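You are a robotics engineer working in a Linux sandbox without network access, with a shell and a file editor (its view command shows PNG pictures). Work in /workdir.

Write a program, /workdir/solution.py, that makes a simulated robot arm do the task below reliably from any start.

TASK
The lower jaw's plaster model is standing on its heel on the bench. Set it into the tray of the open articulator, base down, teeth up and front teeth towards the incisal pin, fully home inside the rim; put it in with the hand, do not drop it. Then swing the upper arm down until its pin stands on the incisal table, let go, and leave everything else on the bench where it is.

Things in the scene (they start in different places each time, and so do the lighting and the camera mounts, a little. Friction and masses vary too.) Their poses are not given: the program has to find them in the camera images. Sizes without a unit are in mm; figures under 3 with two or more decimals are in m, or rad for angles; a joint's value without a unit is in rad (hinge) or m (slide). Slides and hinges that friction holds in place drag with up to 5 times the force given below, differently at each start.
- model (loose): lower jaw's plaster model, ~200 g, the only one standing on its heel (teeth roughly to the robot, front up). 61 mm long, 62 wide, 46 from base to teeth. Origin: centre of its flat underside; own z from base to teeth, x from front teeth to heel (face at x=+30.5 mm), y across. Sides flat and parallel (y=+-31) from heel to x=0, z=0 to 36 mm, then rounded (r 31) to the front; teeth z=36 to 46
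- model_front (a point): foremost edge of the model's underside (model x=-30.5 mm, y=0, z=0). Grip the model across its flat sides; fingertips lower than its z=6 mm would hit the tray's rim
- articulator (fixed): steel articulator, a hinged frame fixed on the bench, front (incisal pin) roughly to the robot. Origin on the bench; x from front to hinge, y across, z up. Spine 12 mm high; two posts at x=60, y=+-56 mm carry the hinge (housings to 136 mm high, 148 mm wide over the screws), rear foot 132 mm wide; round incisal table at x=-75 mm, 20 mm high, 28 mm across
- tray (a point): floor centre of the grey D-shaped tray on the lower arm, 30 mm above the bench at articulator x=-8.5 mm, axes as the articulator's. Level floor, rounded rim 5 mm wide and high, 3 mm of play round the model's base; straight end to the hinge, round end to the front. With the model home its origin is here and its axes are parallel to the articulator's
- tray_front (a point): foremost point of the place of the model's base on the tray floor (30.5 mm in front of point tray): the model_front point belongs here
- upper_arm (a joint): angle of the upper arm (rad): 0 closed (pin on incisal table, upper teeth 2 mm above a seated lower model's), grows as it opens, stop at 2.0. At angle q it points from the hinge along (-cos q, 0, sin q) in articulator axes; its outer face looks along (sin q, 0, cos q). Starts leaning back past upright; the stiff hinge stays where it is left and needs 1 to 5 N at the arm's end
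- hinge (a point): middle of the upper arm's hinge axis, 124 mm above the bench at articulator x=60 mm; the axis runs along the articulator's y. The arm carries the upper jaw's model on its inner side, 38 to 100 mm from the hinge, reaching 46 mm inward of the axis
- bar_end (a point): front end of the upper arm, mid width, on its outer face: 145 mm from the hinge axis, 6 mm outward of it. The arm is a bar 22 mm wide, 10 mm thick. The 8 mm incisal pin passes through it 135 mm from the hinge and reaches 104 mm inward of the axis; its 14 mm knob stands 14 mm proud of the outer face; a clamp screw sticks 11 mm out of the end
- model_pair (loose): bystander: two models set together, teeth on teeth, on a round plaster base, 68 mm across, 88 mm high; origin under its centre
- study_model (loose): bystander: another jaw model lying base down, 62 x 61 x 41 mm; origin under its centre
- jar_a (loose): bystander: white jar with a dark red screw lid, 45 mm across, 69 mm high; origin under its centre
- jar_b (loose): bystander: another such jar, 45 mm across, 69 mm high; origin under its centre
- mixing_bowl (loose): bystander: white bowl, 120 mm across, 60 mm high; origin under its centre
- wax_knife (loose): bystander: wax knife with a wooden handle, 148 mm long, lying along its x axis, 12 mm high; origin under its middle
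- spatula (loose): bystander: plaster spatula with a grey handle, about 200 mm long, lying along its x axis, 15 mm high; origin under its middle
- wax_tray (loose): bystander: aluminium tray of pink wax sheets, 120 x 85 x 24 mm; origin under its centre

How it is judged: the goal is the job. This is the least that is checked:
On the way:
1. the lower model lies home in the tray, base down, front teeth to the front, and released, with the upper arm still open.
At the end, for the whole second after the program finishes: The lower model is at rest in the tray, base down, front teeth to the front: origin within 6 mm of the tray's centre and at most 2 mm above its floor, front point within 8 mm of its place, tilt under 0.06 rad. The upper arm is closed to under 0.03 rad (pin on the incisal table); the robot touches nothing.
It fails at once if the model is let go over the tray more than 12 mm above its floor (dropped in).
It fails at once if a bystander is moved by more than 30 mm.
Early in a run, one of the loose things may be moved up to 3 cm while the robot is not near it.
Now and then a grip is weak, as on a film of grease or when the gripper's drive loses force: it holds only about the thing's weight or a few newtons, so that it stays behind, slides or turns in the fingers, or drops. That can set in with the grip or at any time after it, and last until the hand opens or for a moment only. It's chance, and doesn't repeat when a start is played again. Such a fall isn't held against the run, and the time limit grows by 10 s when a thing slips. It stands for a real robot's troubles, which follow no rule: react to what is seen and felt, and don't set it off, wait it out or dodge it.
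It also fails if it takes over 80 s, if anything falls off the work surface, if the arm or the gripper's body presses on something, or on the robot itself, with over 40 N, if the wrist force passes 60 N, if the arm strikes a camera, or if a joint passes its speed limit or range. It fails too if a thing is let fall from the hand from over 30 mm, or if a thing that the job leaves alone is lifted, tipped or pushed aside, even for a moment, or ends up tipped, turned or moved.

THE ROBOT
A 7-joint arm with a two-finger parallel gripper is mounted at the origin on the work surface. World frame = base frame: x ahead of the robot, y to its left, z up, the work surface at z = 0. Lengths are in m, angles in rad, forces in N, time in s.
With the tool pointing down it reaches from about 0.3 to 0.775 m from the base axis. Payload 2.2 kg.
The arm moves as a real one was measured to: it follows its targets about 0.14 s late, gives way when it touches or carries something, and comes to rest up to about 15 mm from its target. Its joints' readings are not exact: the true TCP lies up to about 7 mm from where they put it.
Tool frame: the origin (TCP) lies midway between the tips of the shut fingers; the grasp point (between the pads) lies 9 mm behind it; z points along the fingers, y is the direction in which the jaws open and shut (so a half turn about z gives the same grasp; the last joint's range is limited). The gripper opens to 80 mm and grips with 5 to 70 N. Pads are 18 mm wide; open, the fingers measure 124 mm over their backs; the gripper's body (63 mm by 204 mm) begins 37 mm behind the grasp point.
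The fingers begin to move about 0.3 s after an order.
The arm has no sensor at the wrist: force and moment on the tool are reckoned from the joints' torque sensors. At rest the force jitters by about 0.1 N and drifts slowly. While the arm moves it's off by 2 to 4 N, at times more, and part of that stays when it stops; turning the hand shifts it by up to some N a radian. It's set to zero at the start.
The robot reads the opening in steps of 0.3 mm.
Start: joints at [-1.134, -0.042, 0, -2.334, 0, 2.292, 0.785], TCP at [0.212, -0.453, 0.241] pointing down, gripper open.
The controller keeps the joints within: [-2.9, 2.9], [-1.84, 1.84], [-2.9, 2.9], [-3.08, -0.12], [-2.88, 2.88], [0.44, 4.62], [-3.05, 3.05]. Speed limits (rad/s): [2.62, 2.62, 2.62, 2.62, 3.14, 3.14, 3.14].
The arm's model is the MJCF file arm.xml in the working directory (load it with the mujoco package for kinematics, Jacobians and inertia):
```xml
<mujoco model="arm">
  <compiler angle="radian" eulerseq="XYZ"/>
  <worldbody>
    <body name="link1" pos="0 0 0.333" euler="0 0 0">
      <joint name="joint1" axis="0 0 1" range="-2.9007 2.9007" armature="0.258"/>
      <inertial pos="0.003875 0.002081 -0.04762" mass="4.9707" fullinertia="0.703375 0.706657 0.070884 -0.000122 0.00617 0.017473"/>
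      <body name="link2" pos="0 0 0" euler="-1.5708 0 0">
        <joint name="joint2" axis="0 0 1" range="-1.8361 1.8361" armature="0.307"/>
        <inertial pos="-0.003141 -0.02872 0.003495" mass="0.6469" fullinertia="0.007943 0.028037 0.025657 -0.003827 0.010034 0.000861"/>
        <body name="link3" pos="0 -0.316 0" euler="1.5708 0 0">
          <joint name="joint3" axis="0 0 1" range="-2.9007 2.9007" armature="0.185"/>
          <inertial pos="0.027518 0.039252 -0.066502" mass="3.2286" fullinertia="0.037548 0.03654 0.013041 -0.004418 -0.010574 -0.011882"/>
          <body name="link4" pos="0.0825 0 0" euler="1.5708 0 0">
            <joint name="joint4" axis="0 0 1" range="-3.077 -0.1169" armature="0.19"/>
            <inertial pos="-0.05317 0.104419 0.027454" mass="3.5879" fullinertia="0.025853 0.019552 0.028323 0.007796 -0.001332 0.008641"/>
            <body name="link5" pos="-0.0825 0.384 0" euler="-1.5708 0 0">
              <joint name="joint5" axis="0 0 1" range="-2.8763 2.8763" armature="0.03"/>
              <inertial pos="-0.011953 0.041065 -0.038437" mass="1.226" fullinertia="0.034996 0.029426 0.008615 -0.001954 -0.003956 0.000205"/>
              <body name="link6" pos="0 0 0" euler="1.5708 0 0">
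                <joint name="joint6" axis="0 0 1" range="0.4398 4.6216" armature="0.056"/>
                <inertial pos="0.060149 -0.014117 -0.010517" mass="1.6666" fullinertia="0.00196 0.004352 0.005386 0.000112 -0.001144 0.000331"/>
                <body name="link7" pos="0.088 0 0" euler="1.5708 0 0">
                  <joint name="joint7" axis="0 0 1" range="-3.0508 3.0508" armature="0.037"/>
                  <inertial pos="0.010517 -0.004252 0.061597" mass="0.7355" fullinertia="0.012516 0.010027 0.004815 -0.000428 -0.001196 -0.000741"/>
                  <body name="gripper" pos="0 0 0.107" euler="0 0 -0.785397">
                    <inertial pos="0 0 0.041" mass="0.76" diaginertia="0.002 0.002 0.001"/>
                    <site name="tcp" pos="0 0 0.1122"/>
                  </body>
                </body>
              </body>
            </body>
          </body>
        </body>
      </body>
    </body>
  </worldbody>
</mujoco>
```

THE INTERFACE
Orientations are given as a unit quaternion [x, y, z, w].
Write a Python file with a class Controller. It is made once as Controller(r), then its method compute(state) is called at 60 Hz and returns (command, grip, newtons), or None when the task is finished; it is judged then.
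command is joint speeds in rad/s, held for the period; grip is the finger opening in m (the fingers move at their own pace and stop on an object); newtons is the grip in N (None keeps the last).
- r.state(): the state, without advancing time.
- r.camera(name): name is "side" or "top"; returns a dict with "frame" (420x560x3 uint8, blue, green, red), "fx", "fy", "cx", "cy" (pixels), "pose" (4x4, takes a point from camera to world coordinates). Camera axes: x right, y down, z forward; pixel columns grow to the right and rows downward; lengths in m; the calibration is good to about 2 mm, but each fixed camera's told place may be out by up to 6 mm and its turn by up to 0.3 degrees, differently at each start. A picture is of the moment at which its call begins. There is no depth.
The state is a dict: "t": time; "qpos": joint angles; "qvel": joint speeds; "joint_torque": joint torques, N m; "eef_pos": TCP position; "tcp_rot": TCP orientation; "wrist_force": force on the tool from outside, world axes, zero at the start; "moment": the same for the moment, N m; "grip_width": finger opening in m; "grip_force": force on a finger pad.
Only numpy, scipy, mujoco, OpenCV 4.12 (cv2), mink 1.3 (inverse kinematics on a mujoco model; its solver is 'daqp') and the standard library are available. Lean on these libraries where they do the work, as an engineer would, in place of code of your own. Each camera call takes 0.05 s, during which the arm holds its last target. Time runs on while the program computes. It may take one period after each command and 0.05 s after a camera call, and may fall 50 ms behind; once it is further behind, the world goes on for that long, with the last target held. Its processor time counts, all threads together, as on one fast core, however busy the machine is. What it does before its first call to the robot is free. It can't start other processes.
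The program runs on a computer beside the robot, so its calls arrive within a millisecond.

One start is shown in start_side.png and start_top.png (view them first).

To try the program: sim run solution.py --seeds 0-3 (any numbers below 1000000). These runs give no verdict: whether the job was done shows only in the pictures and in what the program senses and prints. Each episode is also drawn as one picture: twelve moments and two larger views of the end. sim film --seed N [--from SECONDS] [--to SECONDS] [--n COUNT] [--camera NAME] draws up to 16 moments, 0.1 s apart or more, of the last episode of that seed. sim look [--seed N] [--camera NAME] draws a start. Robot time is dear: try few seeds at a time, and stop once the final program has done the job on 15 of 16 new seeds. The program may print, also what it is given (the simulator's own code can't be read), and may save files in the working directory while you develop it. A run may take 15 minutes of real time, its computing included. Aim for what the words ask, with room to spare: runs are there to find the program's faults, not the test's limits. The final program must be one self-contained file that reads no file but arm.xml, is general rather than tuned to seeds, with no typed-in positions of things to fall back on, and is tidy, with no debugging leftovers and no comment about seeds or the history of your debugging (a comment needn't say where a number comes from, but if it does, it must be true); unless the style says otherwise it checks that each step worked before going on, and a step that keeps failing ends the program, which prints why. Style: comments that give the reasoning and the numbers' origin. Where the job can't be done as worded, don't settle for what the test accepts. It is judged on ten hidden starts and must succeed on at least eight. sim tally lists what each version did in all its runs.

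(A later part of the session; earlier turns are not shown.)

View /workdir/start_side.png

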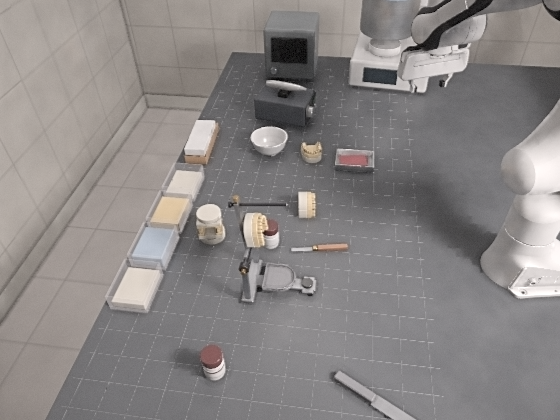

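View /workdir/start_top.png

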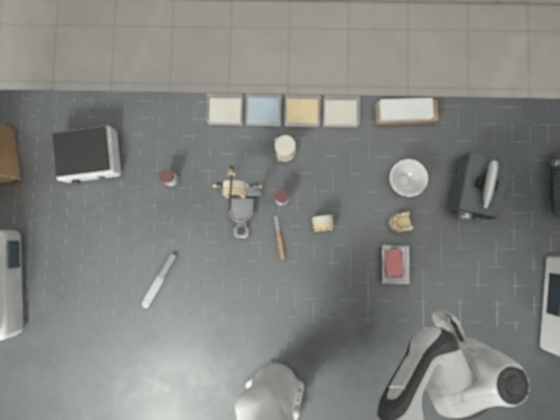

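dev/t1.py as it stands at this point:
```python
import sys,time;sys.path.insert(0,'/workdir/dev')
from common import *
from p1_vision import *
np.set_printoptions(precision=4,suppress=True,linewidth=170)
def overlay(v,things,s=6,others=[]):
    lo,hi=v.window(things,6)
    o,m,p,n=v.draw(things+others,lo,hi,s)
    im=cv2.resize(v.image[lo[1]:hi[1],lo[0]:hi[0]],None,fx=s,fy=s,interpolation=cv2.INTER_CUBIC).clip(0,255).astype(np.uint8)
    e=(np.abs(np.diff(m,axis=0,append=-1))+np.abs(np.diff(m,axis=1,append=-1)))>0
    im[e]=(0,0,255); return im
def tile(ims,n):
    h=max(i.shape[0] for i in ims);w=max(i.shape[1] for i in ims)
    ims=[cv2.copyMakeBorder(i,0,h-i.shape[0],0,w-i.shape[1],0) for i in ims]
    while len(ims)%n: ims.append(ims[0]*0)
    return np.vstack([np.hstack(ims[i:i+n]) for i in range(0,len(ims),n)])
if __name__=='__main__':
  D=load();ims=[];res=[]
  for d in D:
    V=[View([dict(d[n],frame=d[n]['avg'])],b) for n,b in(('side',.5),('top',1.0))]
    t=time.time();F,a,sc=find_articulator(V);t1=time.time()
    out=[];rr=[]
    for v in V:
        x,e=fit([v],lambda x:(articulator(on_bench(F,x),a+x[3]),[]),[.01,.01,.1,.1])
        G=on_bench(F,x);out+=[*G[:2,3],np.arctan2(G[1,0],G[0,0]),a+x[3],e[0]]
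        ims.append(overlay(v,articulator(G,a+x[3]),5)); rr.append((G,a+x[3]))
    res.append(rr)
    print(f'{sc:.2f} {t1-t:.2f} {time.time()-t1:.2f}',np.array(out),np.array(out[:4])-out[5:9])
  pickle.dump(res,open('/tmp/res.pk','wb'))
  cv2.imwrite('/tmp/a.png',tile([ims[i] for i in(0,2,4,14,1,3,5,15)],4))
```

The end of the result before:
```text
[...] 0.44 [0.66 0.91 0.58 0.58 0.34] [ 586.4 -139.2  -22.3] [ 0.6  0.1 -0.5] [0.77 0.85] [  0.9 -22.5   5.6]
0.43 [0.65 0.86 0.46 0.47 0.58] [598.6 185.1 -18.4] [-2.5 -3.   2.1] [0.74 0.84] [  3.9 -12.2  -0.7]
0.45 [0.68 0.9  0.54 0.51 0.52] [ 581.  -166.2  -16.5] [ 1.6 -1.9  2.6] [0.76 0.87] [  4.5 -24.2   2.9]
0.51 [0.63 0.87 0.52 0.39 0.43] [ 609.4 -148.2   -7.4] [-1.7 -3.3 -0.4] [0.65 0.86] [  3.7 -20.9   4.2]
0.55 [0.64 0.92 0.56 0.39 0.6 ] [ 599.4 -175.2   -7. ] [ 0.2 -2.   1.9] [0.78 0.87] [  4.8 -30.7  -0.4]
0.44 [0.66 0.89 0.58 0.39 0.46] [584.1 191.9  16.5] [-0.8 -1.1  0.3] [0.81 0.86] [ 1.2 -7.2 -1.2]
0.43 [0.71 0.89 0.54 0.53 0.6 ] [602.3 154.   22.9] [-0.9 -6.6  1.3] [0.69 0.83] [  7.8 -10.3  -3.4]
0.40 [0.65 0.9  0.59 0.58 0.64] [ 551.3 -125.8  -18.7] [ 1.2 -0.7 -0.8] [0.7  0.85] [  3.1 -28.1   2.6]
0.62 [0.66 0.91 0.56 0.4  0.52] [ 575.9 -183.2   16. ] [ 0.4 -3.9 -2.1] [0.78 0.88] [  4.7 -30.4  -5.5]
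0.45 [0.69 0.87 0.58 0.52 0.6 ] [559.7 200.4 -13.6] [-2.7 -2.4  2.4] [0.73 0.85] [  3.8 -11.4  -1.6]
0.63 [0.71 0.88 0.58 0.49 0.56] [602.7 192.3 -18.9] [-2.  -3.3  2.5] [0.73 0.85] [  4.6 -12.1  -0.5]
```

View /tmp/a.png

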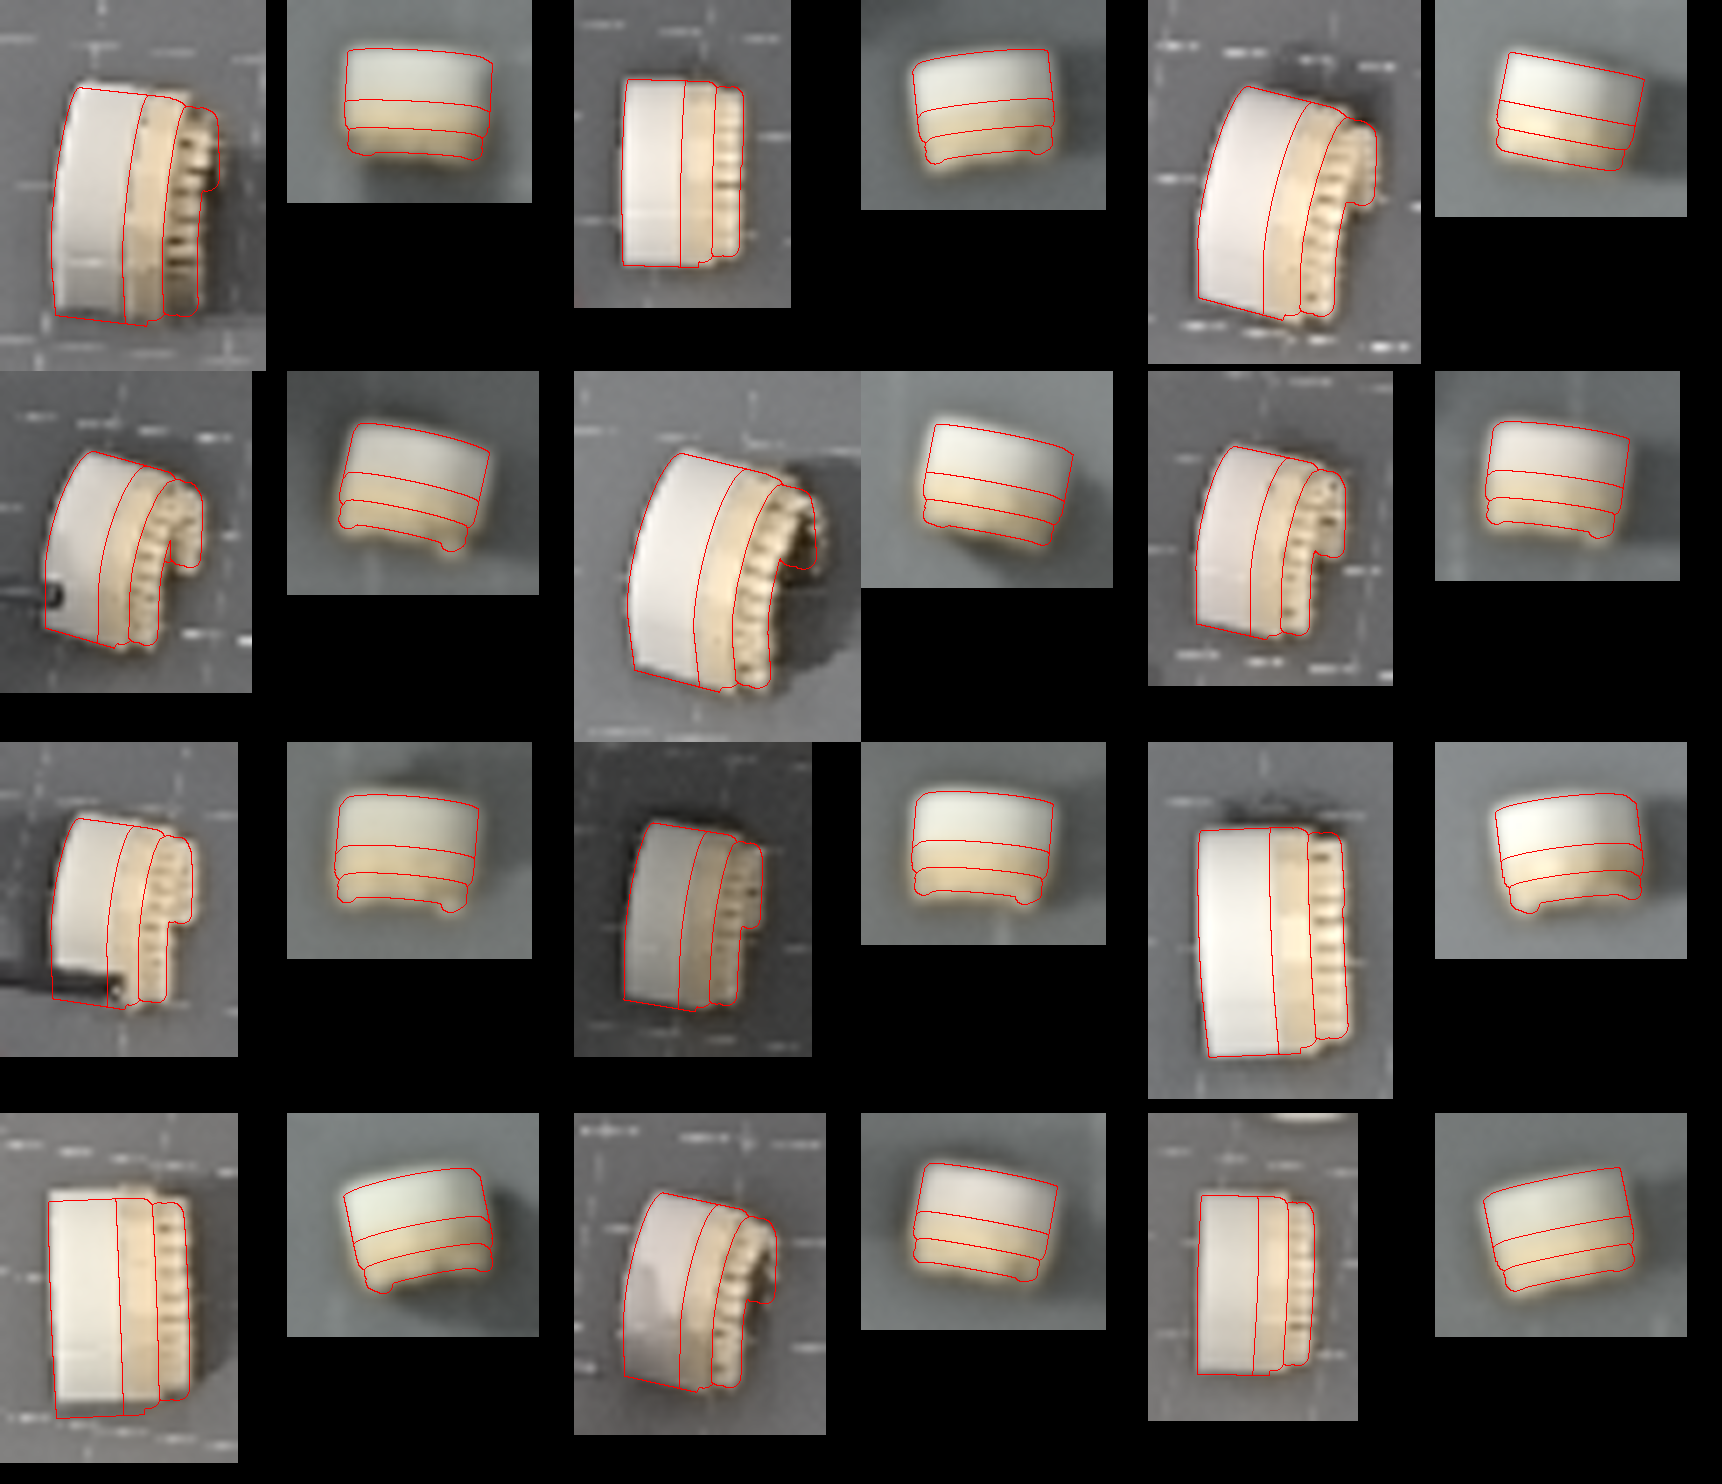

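```bash
cd /workdir/dev; cat > p2_kin.py <<'E'


# ---------------------------------------------------------------- kinematics
class Unreachable(Exception):
    pass


class Kinematics:
    """Forward and inverse kinematics of the grasp point."""
    TO_GRASP = pose((0, 0, -9 * MM))

    def __init__(self):
        self.m = mujoco.MjModel.from_xml_path("arm.xml")
        self.config = mink.Configuration(self.m)
        self.hand = mink.FrameTask("tcp", "site", position_cost=1.0, orientation_cost=0.3, lm_damping=0.02)
        # Joints 3 and 5 are drawn weakly to zero, which keeps the elbow up and the wrist unwound.
        self.posture = mink.PostureTask(self.m, cost=[0, 0, 1e-3, 0, 5e-4, 0, 0], gain=0.05)
        self.posture.set_target(np.zeros(7))
        self.limits = [mink.ConfigurationLimit(self.m, min_distance_from_limits=0.08)]

    def forward(self, q):
        self.config.update(q)
        return self.config.get_transform_frame_to_world("tcp", "site").as_matrix() @ self.TO_GRASP

    def inverse(self, T, q, steps=2):
        self.config.update(q)
        self.hand.set_target(mink.SE3.from_matrix(T @ inv(self.TO_GRASP)))
        for _ in range(steps):
            v = mink.solve_ik(self.config, [self.hand, self.posture], 1.0, "daqp", 1e-5, limits=self.limits)
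            self.config.integrate_inplace(v, 1.0)
        return self.config.q.copy()
E
cat p1_vision.py p2_kin.py > k.py; cd ..; cat > dev/t4.py <<'E'
import sys;sys.path.insert(0,'dev')
from k import *
import time
np.set_printoptions(precision=2,suppress=True,linewidth=170)
K=Kinematics()
def tool(p,yaw,tilt,spin=0): return pose(p,Z*yaw)@pose(rotvec=Y*(np.pi-tilt))@pose(rotvec=Z*(np.pi+spin))
q0=np.array([-1.134,-.042,0,-2.334,0,2.292,.785]);print(K.forward(q0))
def go(q,B):
    A=K.forward(q);r=turn_between(A,B)
    for s in np.linspace(0,1,30): q=K.inverse(nudged(A,s*np.r_[B[:3,3]-A[:3,3],r]),q)
    C=K.forward(q);return q,norm(C[:3,3]-B[:3,3])*1e3,norm(turn_between(C,B))
for p in((.52,.2,.03),(.52,-.2,.03),(.58,.12,.03),(.45,.15,.13)):
  for yaw in(-.35,0,.35):
    t=time.time();print(p,yaw,*go(q0,tool(p,yaw,np.pi/4)),time.time()-t)
for tilt in(0,-.3,-.5):
  for yaw in(-.25,.25): print(tilt,*go(q0,tool((.71,.19,.26),yaw,tilt)))
E
python dev/t4.py
```

```text
[[ 0.42 -0.91  0.    0.21]
 [-0.91 -0.42  0.   -0.45]
 [ 0.   -0.   -1.    0.25]
 [ 0.    0.    0.    1.  ]]
(0.52, 0.2, 0.03) -0.35 [-1.7  -1.01  2.34 -2.37  0.38  3.43  1.77] 0.0011297879648709019 3.6018697230246535e-06 0.06380939483642578
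(0.52, 0.2, 0.03) 0 [ 1.52  1.07 -0.91 -2.09  2.8   2.92 -0.87] 0.0005264779829780776 7.171728178777725e-07 0.023375272750854492
(0.52, 0.2, 0.03) 0.35 [ 1.24  0.77 -0.74 -2.2   2.8   2.69 -1.49] 0.005975542176558546 8.386295345235092e-06 0.02187657356262207
(0.52, -0.2, 0.03) -0.35 [-1.06  0.99  0.76 -2.38  0.35  4.05 -0.04] 0.0007605243445708833 5.050140657137633e-07 0.023391008377075195
(0.52, -0.2, 0.03) 0 [-0.55  0.56  0.16 -2.17  2.51  2.76 -2.12] 9.093780984533217e-05 1.1305520221609255e-06 0.026284217834472656
(0.52, -0.2, 0.03) 0.35 [-0.82  0.61  0.4  -2.17  1.9   2.76 -1.94] 0.00016709697866283292 1.0146608590060573e-06 0.024782419204711914
(0.58, 0.12, 0.03) -0.35 [-2.01 -1.    2.37 -2.3   0.16  3.54  1.75] 0.001267371086613022 4.3512472614341435e-06 0.021657466888427734
(0.58, 0.12, 0.03) 0 [ 1.17  0.96 -0.82 -2.02  2.8   2.85 -1.17] 0.0007866432729048083 1.589801396346266e-06 0.023317337036132812
(0.58, 0.12, 0.03) 0.35 [ 0.28  0.62 -0.06 -2.04  2.79  2.82 -2.08] 0.00040141536446644646 9.131112936647477e-07 0.021992206573486328
(0.45, 0.15, 0.13) -0.35 [-0.16  0.71  0.89 -2.47  1.17  4.32  0.3 ] 0.0016156098623214502 5.645784587861266e-06 0.026032209396362305
(0.45, 0.15, 0.13) 0 [-1.34 -0.7   1.94 -2.45  2.8   2.95 -1.11] 0.0025804222140112273 5.951643850438349e-06 0.021254301071166992
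(0.45, 0.15, 0.13) 0.35 [-1.55 -0.36  2.   -2.53  2.72  2.78 -1.64] 0.0020587111671814097 2.0705183556564065e-05 0.022280216217041016
0 [-0.12  0.74  0.56 -1.27 -0.39  1.9   1.48] 0.009691040004858448 3.2725783416049292e-06
0 [-0.12  0.74  0.57 -1.27 -0.39  1.9   0.98] 0.00805608552035439 3.3715441494506306e-06
-0.3 [ 0.06  1.1   0.51 -0.54 -0.28  1.33  1.37] 2.203760622304923 0.0012200920600327154
-0.3 [ 0.28  1.22  0.2  -0.21 -0.21  1.18  0.79] 30.498777728970104 0.08240938245474973
-0.5 [-0.36  0.43  0.57 -1.96 -0.06  1.82  1.5 ] 250.1584203895998 0.2385812647706289
-0.5 [-0.14  0.6   0.52 -1.55 -0.24  1.53  1.07] 166.19493569709007 0.11599148868625418
```

```bash
cd /workdir/dev; python - <<'E'
s=open('p2_kin.py').read()
i=s.index('        self.hand =')
s=s[:i]+'''        self.hand = mink.FrameTask("tcp", "site", position_cost=1.0, orientation_cost=0.3, lm_damping=0.5)
        self.posture = mink.PostureTask(self.m, cost=[0.2, 0.2, 1, 0.2, 0.6, 0.2, 0.2])
        self.limits = [mink.ConfigurationLimit(self.m, min_distance_from_limits=0.1)]

    def forward(self, q):
        self.config.update(q)
        return self.config.get_transform_frame_to_world("tcp", "site").as_matrix() @ self.TO_GRASP

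    def inverse(self, T, q, steps=2, pull=0.0):
        """Joints for pose T, starting from q and drawn back to q with the weight `pull`."""
        self.config.update(q)
        self.hand.set_target(mink.SE3.from_matrix(T @ inv(self.TO_GRASP)))
        self.posture.set_target(q)
        self.posture.set_cost(pull * np.array([0.3, 0.3, 1, 0.3, 0.6, 0.3, 0.3]))
        for _ in range(steps):
            v = mink.solve_ik(self.config, [self.hand, self.posture], 1.0, "daqp", 1e-5, limits=self.limits)
            self.config.integrate_inplace(v, 1.0)
        return self.config.q.copy()

    def solve(self, T):
        """Joints for pose T with the elbow up and the wrist unwound, or None."""
        bearing = np.arctan2(T[1, 3], T[0, 3])
        lean = np.arctan2(T[:2, 2] @ (np.cos(bearing), np.sin(bearing)), -T[2, 2])
        q = np.array([bearing, 0.5, 0, -2.1, 0, 2.6 + lean, 0])
        q[6] = np.clip(turn_between(self.forward(q), T) @ self.forward(q)[:3, 2], -2.9, 2.9)
        q = self.inverse(T, self.inverse(T, q, 8, pull=0.03), 8)
        return q if self.reaches(q, T) else None

    def reaches(self, q, T):
        got = self.forward(q)
        return norm(got[:3, 3] - T[:3, 3]) < MM and norm(turn_between(got, T)) < 0.01
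'''
s=s.replace('cost=[0.2, 0.2, 1, 0.2, 0.6, 0.2, 0.2]','cost=0.0')
open('p2_kin.py','w').write(s)
s=open('t4.py').read()
s=s[:s.index('def go')]+'''
for p in((.52,.2,.03),(.52,-.2,.03),(.58,.14,.03),(.58,-.14,.06),(.47,.15,.1)):
  for yaw in(-.35,0,.35):
    t=time.time();print(p,yaw,K.solve(tool(p,yaw,np.pi/4)),K.solve(tool(p,yaw,np.pi/4,np.pi)),round(time.time()-t,3))
for yaw in(-.25,.25): print(K.solve(tool((.71,.19,.26),yaw,0)),K.solve(tool((.71,.19,.26),yaw,0,np.pi)))
'''
open('t4.py','w').write(s)
E
cat p1_vision.py p2_kin.py > k.py; cd ..;python dev/t4.py
```

```text
[[ 0.42 -0.91  0.    0.21]
 [-0.91 -0.42  0.   -0.45]
 [ 0.   -0.   -1.    0.25]
 [ 0.    0.    0.    1.  ]]
(0.52, 0.2, 0.03) -0.35 [ 1.26  0.94 -0.54 -2.23  1.1   3.51  1.  ] [ 1.32  0.96 -0.6  -2.27  0.98  3.48 -2.  ] 0.015
(0.52, 0.2, 0.03) 0 [ 0.67  0.78 -0.1  -2.36  0.54  3.89  0.87] [ 0.67  0.78 -0.1  -2.36  0.54  3.89 -2.28] 0.013
(0.52, 0.2, 0.03) 0.35 [ 0.38  0.77 -0.   -2.41  0.02  3.97  0.79] [ 0.38  0.77 -0.   -2.41  0.02  3.97 -2.35] 0.011
(0.52, -0.2, 0.03) -0.35 [-0.38  0.77  0.   -2.41 -0.02  3.97  0.78] [-0.38  0.77  0.   -2.41 -0.02  3.97 -2.36] 0.014
(0.52, -0.2, 0.03) 0 [-0.67  0.78  0.1  -2.36 -0.54  3.89  0.71] [-0.67  0.78  0.09 -2.36 -0.54  3.89 -2.43] 0.016
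(0.52, -0.2, 0.03) 0.35 [-1.29  0.95  0.57 -2.25 -1.04  3.49  0.5 ] [-1.17  0.91  0.44 -2.2  -1.2   3.57 -2.42] 0.016
(0.58, 0.14, 0.03) -0.35 [ 0.79  0.88 -0.26 -2.12  1.02  3.67  0.74] [ 0.8   0.88 -0.28 -2.12  1.01  3.66 -2.38] 0.014
(0.58, 0.14, 0.03) 0 [ 0.44  0.8  -0.08 -2.27  0.36  3.84  0.83] [ 0.44  0.8  -0.08 -2.27  0.36  3.84 -2.31] 0.017
(0.58, 0.14, 0.03) 0.35 [ 0.14  0.8   0.04 -2.29 -0.17  3.87  0.76] [ 0.14  0.8   0.04 -2.29 -0.17  3.87 -2.38] 0.019
(0.58, -0.14, 0.06) -0.35 [-0.13  0.71 -0.04 -2.34  0.18  3.82  0.8 ] [-0.13  0.71 -0.04 -2.34  0.18  3.82 -2.34] 0.017
(0.58, -0.14, 0.06) 0 [-0.45  0.71  0.09 -2.32 -0.38  3.8   0.77] [-0.45  0.71  0.09 -2.32 -0.38  3.8  -2.37] 0.017
(0.58, -0.14, 0.06) 0.35 [-0.85  0.81  0.32 -2.15 -1.07  3.62  0.88] [-0.82  0.8   0.29 -2.14 -1.09  3.64 -2.22] 0.018
(0.47, 0.15, 0.1) -0.35 [ 0.76  0.55 -0.06 -2.48  1.16  3.85  0.65] [ 0.76  0.55 -0.06 -2.48  1.16  3.85 -2.49] 0.018
(0.47, 0.15, 0.1) 0 [ 0.58  0.5  -0.06 -2.67  0.49  3.93  0.83] [ 0.58  0.5  -0.06 -2.67  0.49  3.93 -2.31] 0.017
(0.47, 0.15, 0.1) 0.35 [ 0.27  0.48  0.01 -2.71 -0.06  3.98  0.78] [ 0.27  0.48  0.01 -2.71 -0.06  3.98 -2.37] 0.017
[ 0.26  0.66 -0.   -1.28 -0.    1.94  1.3 ] [ 0.26  0.66 -0.   -1.28 -0.    1.94 -1.84]
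[ 0.26  0.66 -0.   -1.28 -0.    1.94  0.8 ] [ 0.26  0.66 -0.   -1.28 -0.    1.94 -2.34]
```

```bash
cd /workdir/dev; cat > exp1.py <<'E'

import pickle,time
np.set_printoptions(precision=3,suppress=True,linewidth=170)
def tool(p,yaw,tilt,spin=0): return pose(p,Z*yaw)@pose(rotvec=Y*(np.pi-tilt))@pose(rotvec=Z*(np.pi+spin))
class Controller:
    def __init__(s,r):
        s.r=r;s.K=Kinematics();s.g=s.job();s.log=[];s.shots=[];s.grip=.08;s.shift=[np.zeros(3)]*2;s.tag=''
    def compute(s,st):
        s.st=st
        if not s.log: s.target=np.array(st['qpos']);s.ref=s.target.copy();s.bias=np.zeros(7)
        s.log.append((dict(st),s.target.copy(),s.ref.copy(),s.tag))
        try: next(s.g)
        except StopIteration:
            pickle.dump((s.log,s.shots,s.F,s.a,s.M,s.shift),open(f'data/exp{time.time():.0f}.pk','wb'));return None
        v=np.clip((s.ref+s.bias-s.target)*60,-2.3,2.3);s.target=s.target+v/60
        return v,s.grip,50
    def look(s):
        sh=[[s.r.camera(n) for _ in range(2)] for n in('side','top')]
        s.shots.append((s.tag,sh,s.r.state()))
        return [View(x,b,d) for x,b,d in zip(sh,(.5,1.),s.shift)]
    def wait(s,t):
        for _ in range(int(t*60)): yield
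    def joint(s,q,T):
        a=s.ref.copy();n=int(T*60)
        for i in range(1,n+1):
            u=i/n;s.ref=a+(q-a)*(u**3*(10-15*u+6*u*u));yield
    def line(s,B,T):
        A=s.K.forward(s.ref);d=np.r_[B[:3,3]-A[:3,3],turn_between(A,B)];n=int(T*60)
        for i in range(1,n+1):
            u=i/n;s.ref=s.K.inverse(nudged(A,d*(u**3*(10-15*u+6*u*u))),s.ref);yield
    def err(s):
        A=s.K.forward(s.ref);B=s.K.forward(s.st['qpos']);print(s.tag,round(s.st['t'],1),(B-A)[:3,3]*1e3,turn_between(A,B),'bias',s.bias,'F',s.st['wrist_force'],s.st['grip_width'],s.st['grip_force'])
    def settle(s,T=1.2):
        yield from s.wait(.5);s.err()
        for _ in range(int(T*60)):
            s.bias+=3/60*(s.ref-s.st['qpos']);yield
        yield from s.wait(.3);s.err()
    def job(s):
        V=s.look();F,a,sc=find_articulator(V);G,a,e=survey(V,F,a,[2,2,2,2,1,1,1,0,0,0])
        mid=(G[0][:3,3]+G[1][:3,3])/2;s.shift=[mid-g[:3,3] for g in G];F=shifted(G[0],s.shift[0]);s.F,s.a=F,a
        V=s.look();T=find_model(V,['heel'],np.arange(-.75,.8,.25),yellow_spots(V,.04,4))[0][1]
        x,e=fit(V,lambda x,c:([(MODEL,on_bench(T,x))],[]),[.01,.01,.2]);M=on_bench(T,x);s.M=M
        yield
        g=apply(M,(.004,0,.028));yaw=np.arctan2(-M[1,2],-M[0,2]);P=tool(g,yaw,np.pi/4);H=inv(P)@M
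        pre=P@pose((0,0,-.09))
        s.tag='via';yield from s.joint(s.K.solve(tool((.45,g[1]*.8,.15),np.arctan2(g[1],g[0]),.6)),3)
        s.tag='pre';yield from s.joint(s.K.solve(pre),1.5);yield from s.settle();V=s.look()
        x,e=fit(V,lambda x,c:([(MODEL,on_bench(M,x))],[]),[.01,.01,.2]);print(x,e)
        s.tag='pre2';yield from s.line(P@pose((0,0,-.05)),1);yield from s.settle();s.look()
        s.tag='at';yield from s.line(P,1.2);yield from s.settle();s.look()
        s.tag='grip';s.grip=0;yield from s.wait(1.2);s.err();s.look()
        s.tag='lift';yield from s.line(shifted(P,(-.04,0,.075)),1.2);yield from s.settle(.5);s.look()
        s.tag='spin';q=s.ref.copy();q[6]-=np.pi;yield from s.joint(q,2.5);yield from s.settle(.5);s.look()
        home=F@TRAY
        s.tag='carry';yield from s.line(home@pose((-.07,0,.05))@inv(H),2.5)
        s.tag='hover';yield from s.line(home@pose((0,0,.016))@inv(H),1.5);yield from s.settle();s.look()
        s.tag='down';yield from s.line(home@pose((0,0,-.012))@inv(H),3);yield from s.wait(.5);s.err();s.look()
        s.tag='unload';yield from s.line(home@pose((0,0,-.003))@inv(H),.8)
        s.tag='open';s.grip=.08;yield from s.wait(1);s.err();s.look()
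        s.tag='back';yield from s.line(home@pose((-.07,0,.06))@inv(H),1.5);yield from s.wait(.3);s.look()
E
cat k.py exp1.py > e.py; cd ..; sim run dev/e.py --seeds 1-2; ls pics
```

```text
seed 1: ran (37.7 s, 0.68 s of it while the program computed)
  peaks (forces smoothed over 0.04 s; joint_speed as a share of its limit): {'wrist_N': 3.44, 'joint_speed': 0.73}
  printed:
    pre 6.0 [-2.312 -1.65  -0.731] [-0.004  0.018  0.02 ] bias [0. 0. 0. 0. 0. 0. 0.] F [-3.367  6.519  3.553] 0.08002500000000001 0.0
    pre 7.5 [ 0.409  0.045 -0.577] [-0.001 -0.001 -0.   ] bias [ 0.027  0.022 -0.015  0.018  0.026  0.016  0.018] F [-2.274  7.259  3.318] 0.08002500000000001 0.0
    [-0.    -0.004  0.033] [0.697 0.804]
    pre2 9.2 [-2.385  0.15   0.329] [-0.01  -0.009 -0.022] bias [ 0.027  0.022 -0.015  0.018  0.026  0.016  0.018] F [-3.279  7.033  3.55 ] 0.08002500000000001 0.0
    pre2 10.7 [ 1.63   0.842 -0.761] [-0.    -0.005  0.   ] bias [-0.014 -0.003  0.009 -0.007 -0.029  0.002  0.029] F [-1.917  6.476  3.433] 0.08002500000000001 0.0
    at 12.6 [-5.236 -1.535  2.169] [ 0.001  0.003 -0.   ] bias [-0.014 -0.003  0.009 -0.007 -0.029  0.002  0.029] F [-2.563  6.097  3.904] 0.08002500000000001 0.0
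    at 14.1 [ 0.774 -0.561 -0.523] [ 0.002 -0.    -0.002] bias [ 0.005  0.015 -0.013  0.019 -0.024 -0.01   0.027] F [-2.478  6.686  4.118] 0.08002500000000001 0.18253584978083381
    grip 15.5 [ 0.73  -0.743 -0.793] [ 0.002  0.001 -0.002] bias [ 0.005  0.015 -0.013  0.019 -0.024 -0.01   0.027] F [-2.501  6.778  3.825] 0.000582 0.1514840351828184
    lift 17.4 [11.312  5.547 -8.36 ] [ 0.02  -0.012  0.003] bias [ 0.005  0.015 -0.013  0.019 -0.024 -0.01   0.027] F [-2.7    7.451  3.105] 0.000582 0.0
    lift 18.2 [-0.952  0.66   1.041] [0.003 0.001 0.002] bias [ 0.024 -0.04  -0.013 -0.027  0.025 -0.027 -0.02 ] F [-2.233  6.457  3.096] 0.000582 0.0
    spin 21.4 [-1.489 -0.469  1.139] [ 0.004  0.002 -0.004] bias [ 0.024 -0.04  -0.013 -0.027  0.025 -0.027 -0.02 ] F [-10.364   3.565  -5.653] 0.000582 0.0
    spin 22.2 [-1.493 -0.461  1.139] [ 0.001  0.002 -0.001] bias [ 0.021 -0.03  -0.013 -0.019  0.02  -0.024 -0.022] F [-10.42    3.574  -5.491] 0.000582 0.0
    hover 26.9 [-4.6   -0.06  10.389] [-0.038 -0.     0.018] bias [ 0.021 -0.03  -0.013 -0.019  0.02  -0.024 -0.022] F [-10.228   1.95   -5.696] 0.000582 0.0
    hover 28.4 [ 1.648 -0.657 -0.322] [ 0.003 -0.002 -0.004] bias [-0.015  0.014  0.014  0.014  0.012  0.015  0.006] F [-9.394  3.008 -5.935] 0.000582 0.0
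    down 32.1 [-0.44  -0.266  1.398] [ 0.021  0.005 -0.016] bias [-0.015  0.014  0.014  0.014  0.012  0.015  0.006] F [-10.602   2.792  -5.04 ] 0.000582 0.0002452417270416146
    open 34.1 [ 2.805  0.003 -3.782] [ 0.023 -0.009 -0.012] bias [-0.015  0.014  0.014  0.014  0.012  0.015  0.006] F [-11.601   4.293  -4.122] 0.066057 0.7615970652841497
seed 2: ran (37.76 s, 0.74 s of it while the program computed)
  peaks (forces smoothed over 0.04 s; joint_speed as a share of its limit): {'wrist_N': 20.16, 'joint_speed': 0.73}
  printed:
    pre 6.1 [-3.023  0.815 -0.283] [ 0.007  0.013 -0.014] bias [0. 0. 0. 0. 0. 0. 0.] F [-1.944  1.751  2.235] 0.08002500000000001 0.0
    pre 7.6 [ 0.227 -0.265 -0.541] [-0.001 -0.     0.   ] bias [-0.012  0.019 -0.006  0.014 -0.03   0.02  -0.005] F [-1.808  2.002  1.443] 0.08002500000000001 0.0
    [ 0.001  0.007 -0.07 ] [0.607 0.696]
    pre2 9.3 [-0.301 -0.74  -1.188] [-0.002 -0.004  0.   ] bias [-0.012  0.019 -0.006  0.014 -0.03   0.02  -0.005] F [-0.353  1.143  0.754] 0.08002500000000001 0.0
    pre2 10.8 [ 0.005 -0.82  -1.004] [-0.002 -0.004  0.   ] bias [-0.012 -0.004  0.002  0.005 -0.022 -0.011 -0.005] F [-0.606  1.149  0.691] 0.08002500000000001 0.0
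    at 12.7 [-0.984 -1.396  4.414] [-0.002 -0.002  0.   ] bias [-0.012 -0.004  0.002  0.005 -0.022 -0.011 -0.005] F [-0.614  1.27   0.775] 0.08002500000000001 0.003040087535737257
    at 14.2 [ 0.381 -0.046 -0.697] [0.001 0.001 0.002] bias [-0.007  0.012  0.007  0.017 -0.009 -0.003 -0.006] F [-1.185  0.921  1.188] 0.08002500000000001 0.0
    grip 15.6 [ 0.745  1.234 -0.654] [0.002 0.001 0.004] bias [-0.007  0.012  0.007  0.017 -0.009 -0.003 -0.006] F [-1.473  1.387  1.401] 0.061110000000000005 49.971477050876274
    lift 17.5 [  8.51    1.255 -12.37 ] [-0.001 -0.003 -0.003] bias [-0.007  0.012  0.007  0.017 -0.009 -0.003 -0.006] F [-0.936  1.426 -2.698] 0.061110000000000005 49.963603915243766
    lift 18.3 [-0.917  0.372  1.414] [-0.002  0.001  0.002] bias [-0.013 -0.052 -0.002 -0.033 -0.029 -0.021  0.003] F [-0.262  2.338 -0.45 ] 0.061110000000000005 49.963887768708446
    spin 21.5 [-1.485  0.582  1.123] [ 0.008  0.    -0.006] bias [-0.013 -0.052 -0.002 -0.033 -0.029 -0.021  0.003] F [-3.889  0.455 -4.597] 0.061110000000000005 49.92041649051998
    spin 22.3 [-1.619  0.016  1.131] [ 0.001  0.002 -0.   ] bias [-0.007 -0.042 -0.008 -0.023 -0.027 -0.018 -0.005] F [-3.468 -0.018 -4.339] 0.061110000000000005 49.92064209994169
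    hover 27.0 [-4.223 -3.229 11.939] [0.006 0.001 0.003] bias [-0.007 -0.042 -0.008 -0.023 -0.027 -0.018 -0.005] F [-5.688 -2.692 -4.532] 0.061110000000000005 49.920885094779806
    hover 28.5 [ 3.506 -2.024  2.563] [-0.003 -0.008  0.002] bias [ 0.002  0.028  0.006  0.023 -0.002  0.01  -0.009] F [-4.939 -3.225  3.282] 0.061110000000000005 49.991548343264185
    down 32.2 [ 2.966 -1.442 30.202] [-0.023 -0.044  0.001] bias [ 0.002  0.028  0.006  0.023 -0.002  0.01  -0.009] F [-10.552  -4.365  17.502] 0.061110000000000005 50.06941219832697
    open 34.2 [-2.484  0.874 -3.78 ] [-0.021  0.001  0.006] bias [ 0.002  0.028  0.006  0.023 -0.002  0.01  -0.009] F [-3.884 -1.643 -1.639] 0.08002500000000001 0.10352809214964509
seed 1 drawn, picture: /workdir/pics/film_16_1.png
seed 2 drawn, picture: /workdir/pics/film_16_2.png
2 run
film_16_1.png
film_16_2.png
```

View /workdir/pics/film_16_1.png

View /workdir/pics/film_16_2.png

```bash
cd /workdir/dev; cat > t5.py <<'E'
from t1 import *
from k import Kinematics
K=Kinematics();ims=[]
for f in sorted(glob.glob('../data/exp*')):
    log,shots,F,a,M,shift=pickle.load(open(f,'rb'))
    for k in(0,1):
      for tag,sh,st in shots:
        if tag not in('pre','at','grip','spin','hover','down'):continue
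        v=View(sh[k],.5,shift[k]);T=K.forward(st['qpos']);c=v.project(T[:3,3]).astype(int)
        im=cv2.resize(v.image[c[1]-45:c[1]+35,c[0]-30:c[0]+50],None,fx=4,fy=4,interpolation=cv2.INTER_CUBIC).clip(0,255).astype(np.uint8)
        w=st['grip_width']/2
        for p in((0,w,0),(0,-w,0)): cv2.circle(im,tuple(((v.project(apply(T,p))-c+(30.5,45.5))*4).astype(int)),2,(0,0,255),-1)
        ims.append(im)
cv2.imwrite('/tmp/a.png',tile(ims,6))
E
python t5.py
```

View /tmp/a.png

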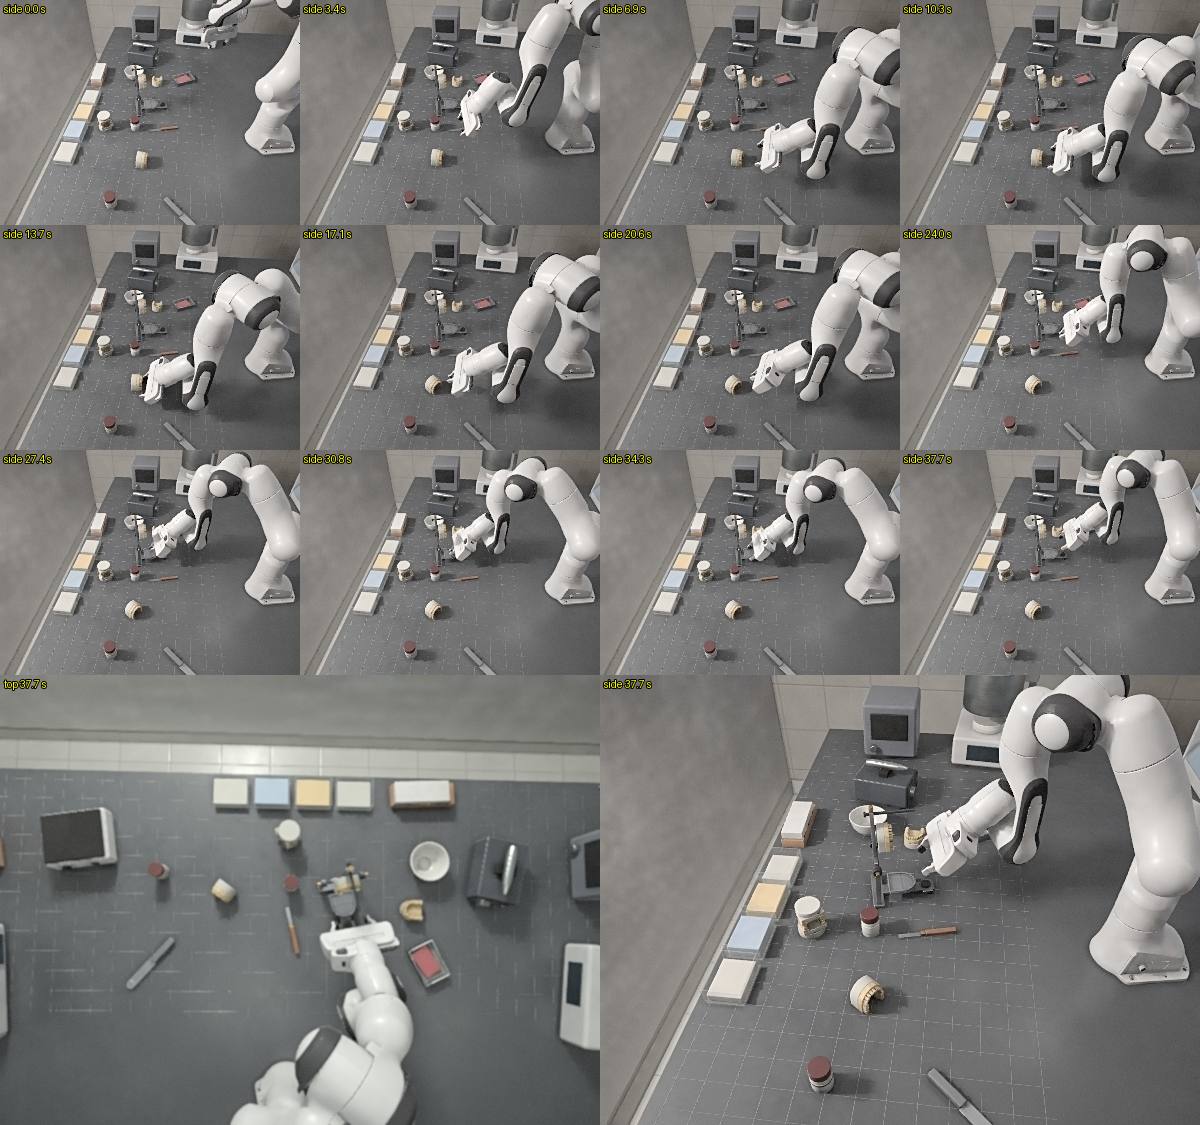

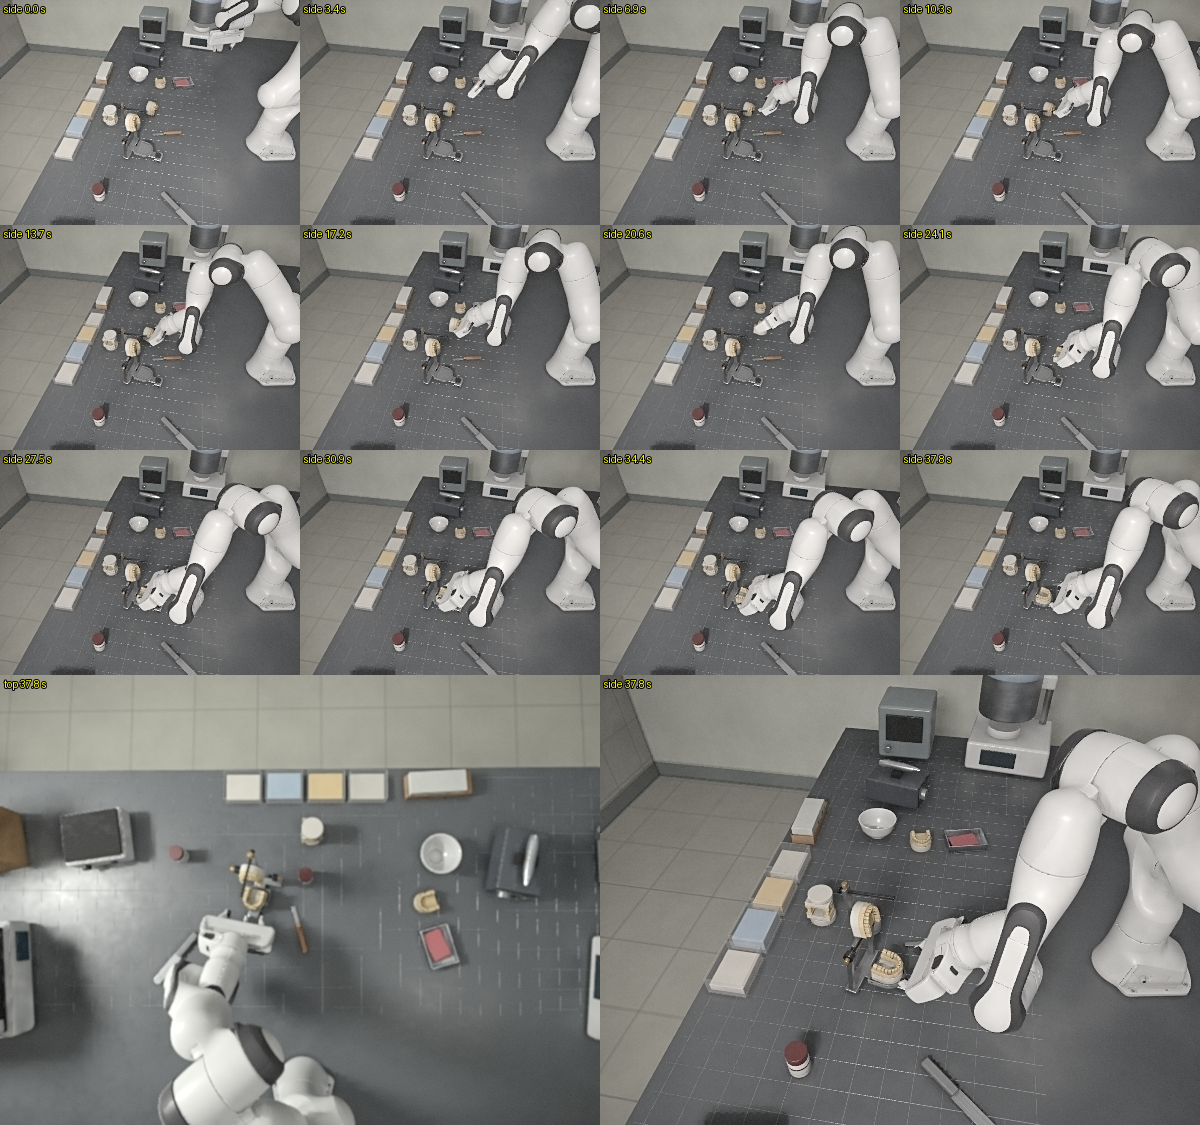

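```text
Traceback (most recent call last):
  File "/workdir/dev/t5.py", line 3, in <module>
    K=Kinematics();ims=[]
  File "/workdir/dev/k.py", line 376, in __init__
    self.m = mujoco.MjModel.from_xml_path("arm.xml")
             ~~~~~~~~~~~~~~~~~~~~~~~~~~~~^^^^^^^^^^^
ValueError: ParseXML: Error opening file 'arm.xml'
```

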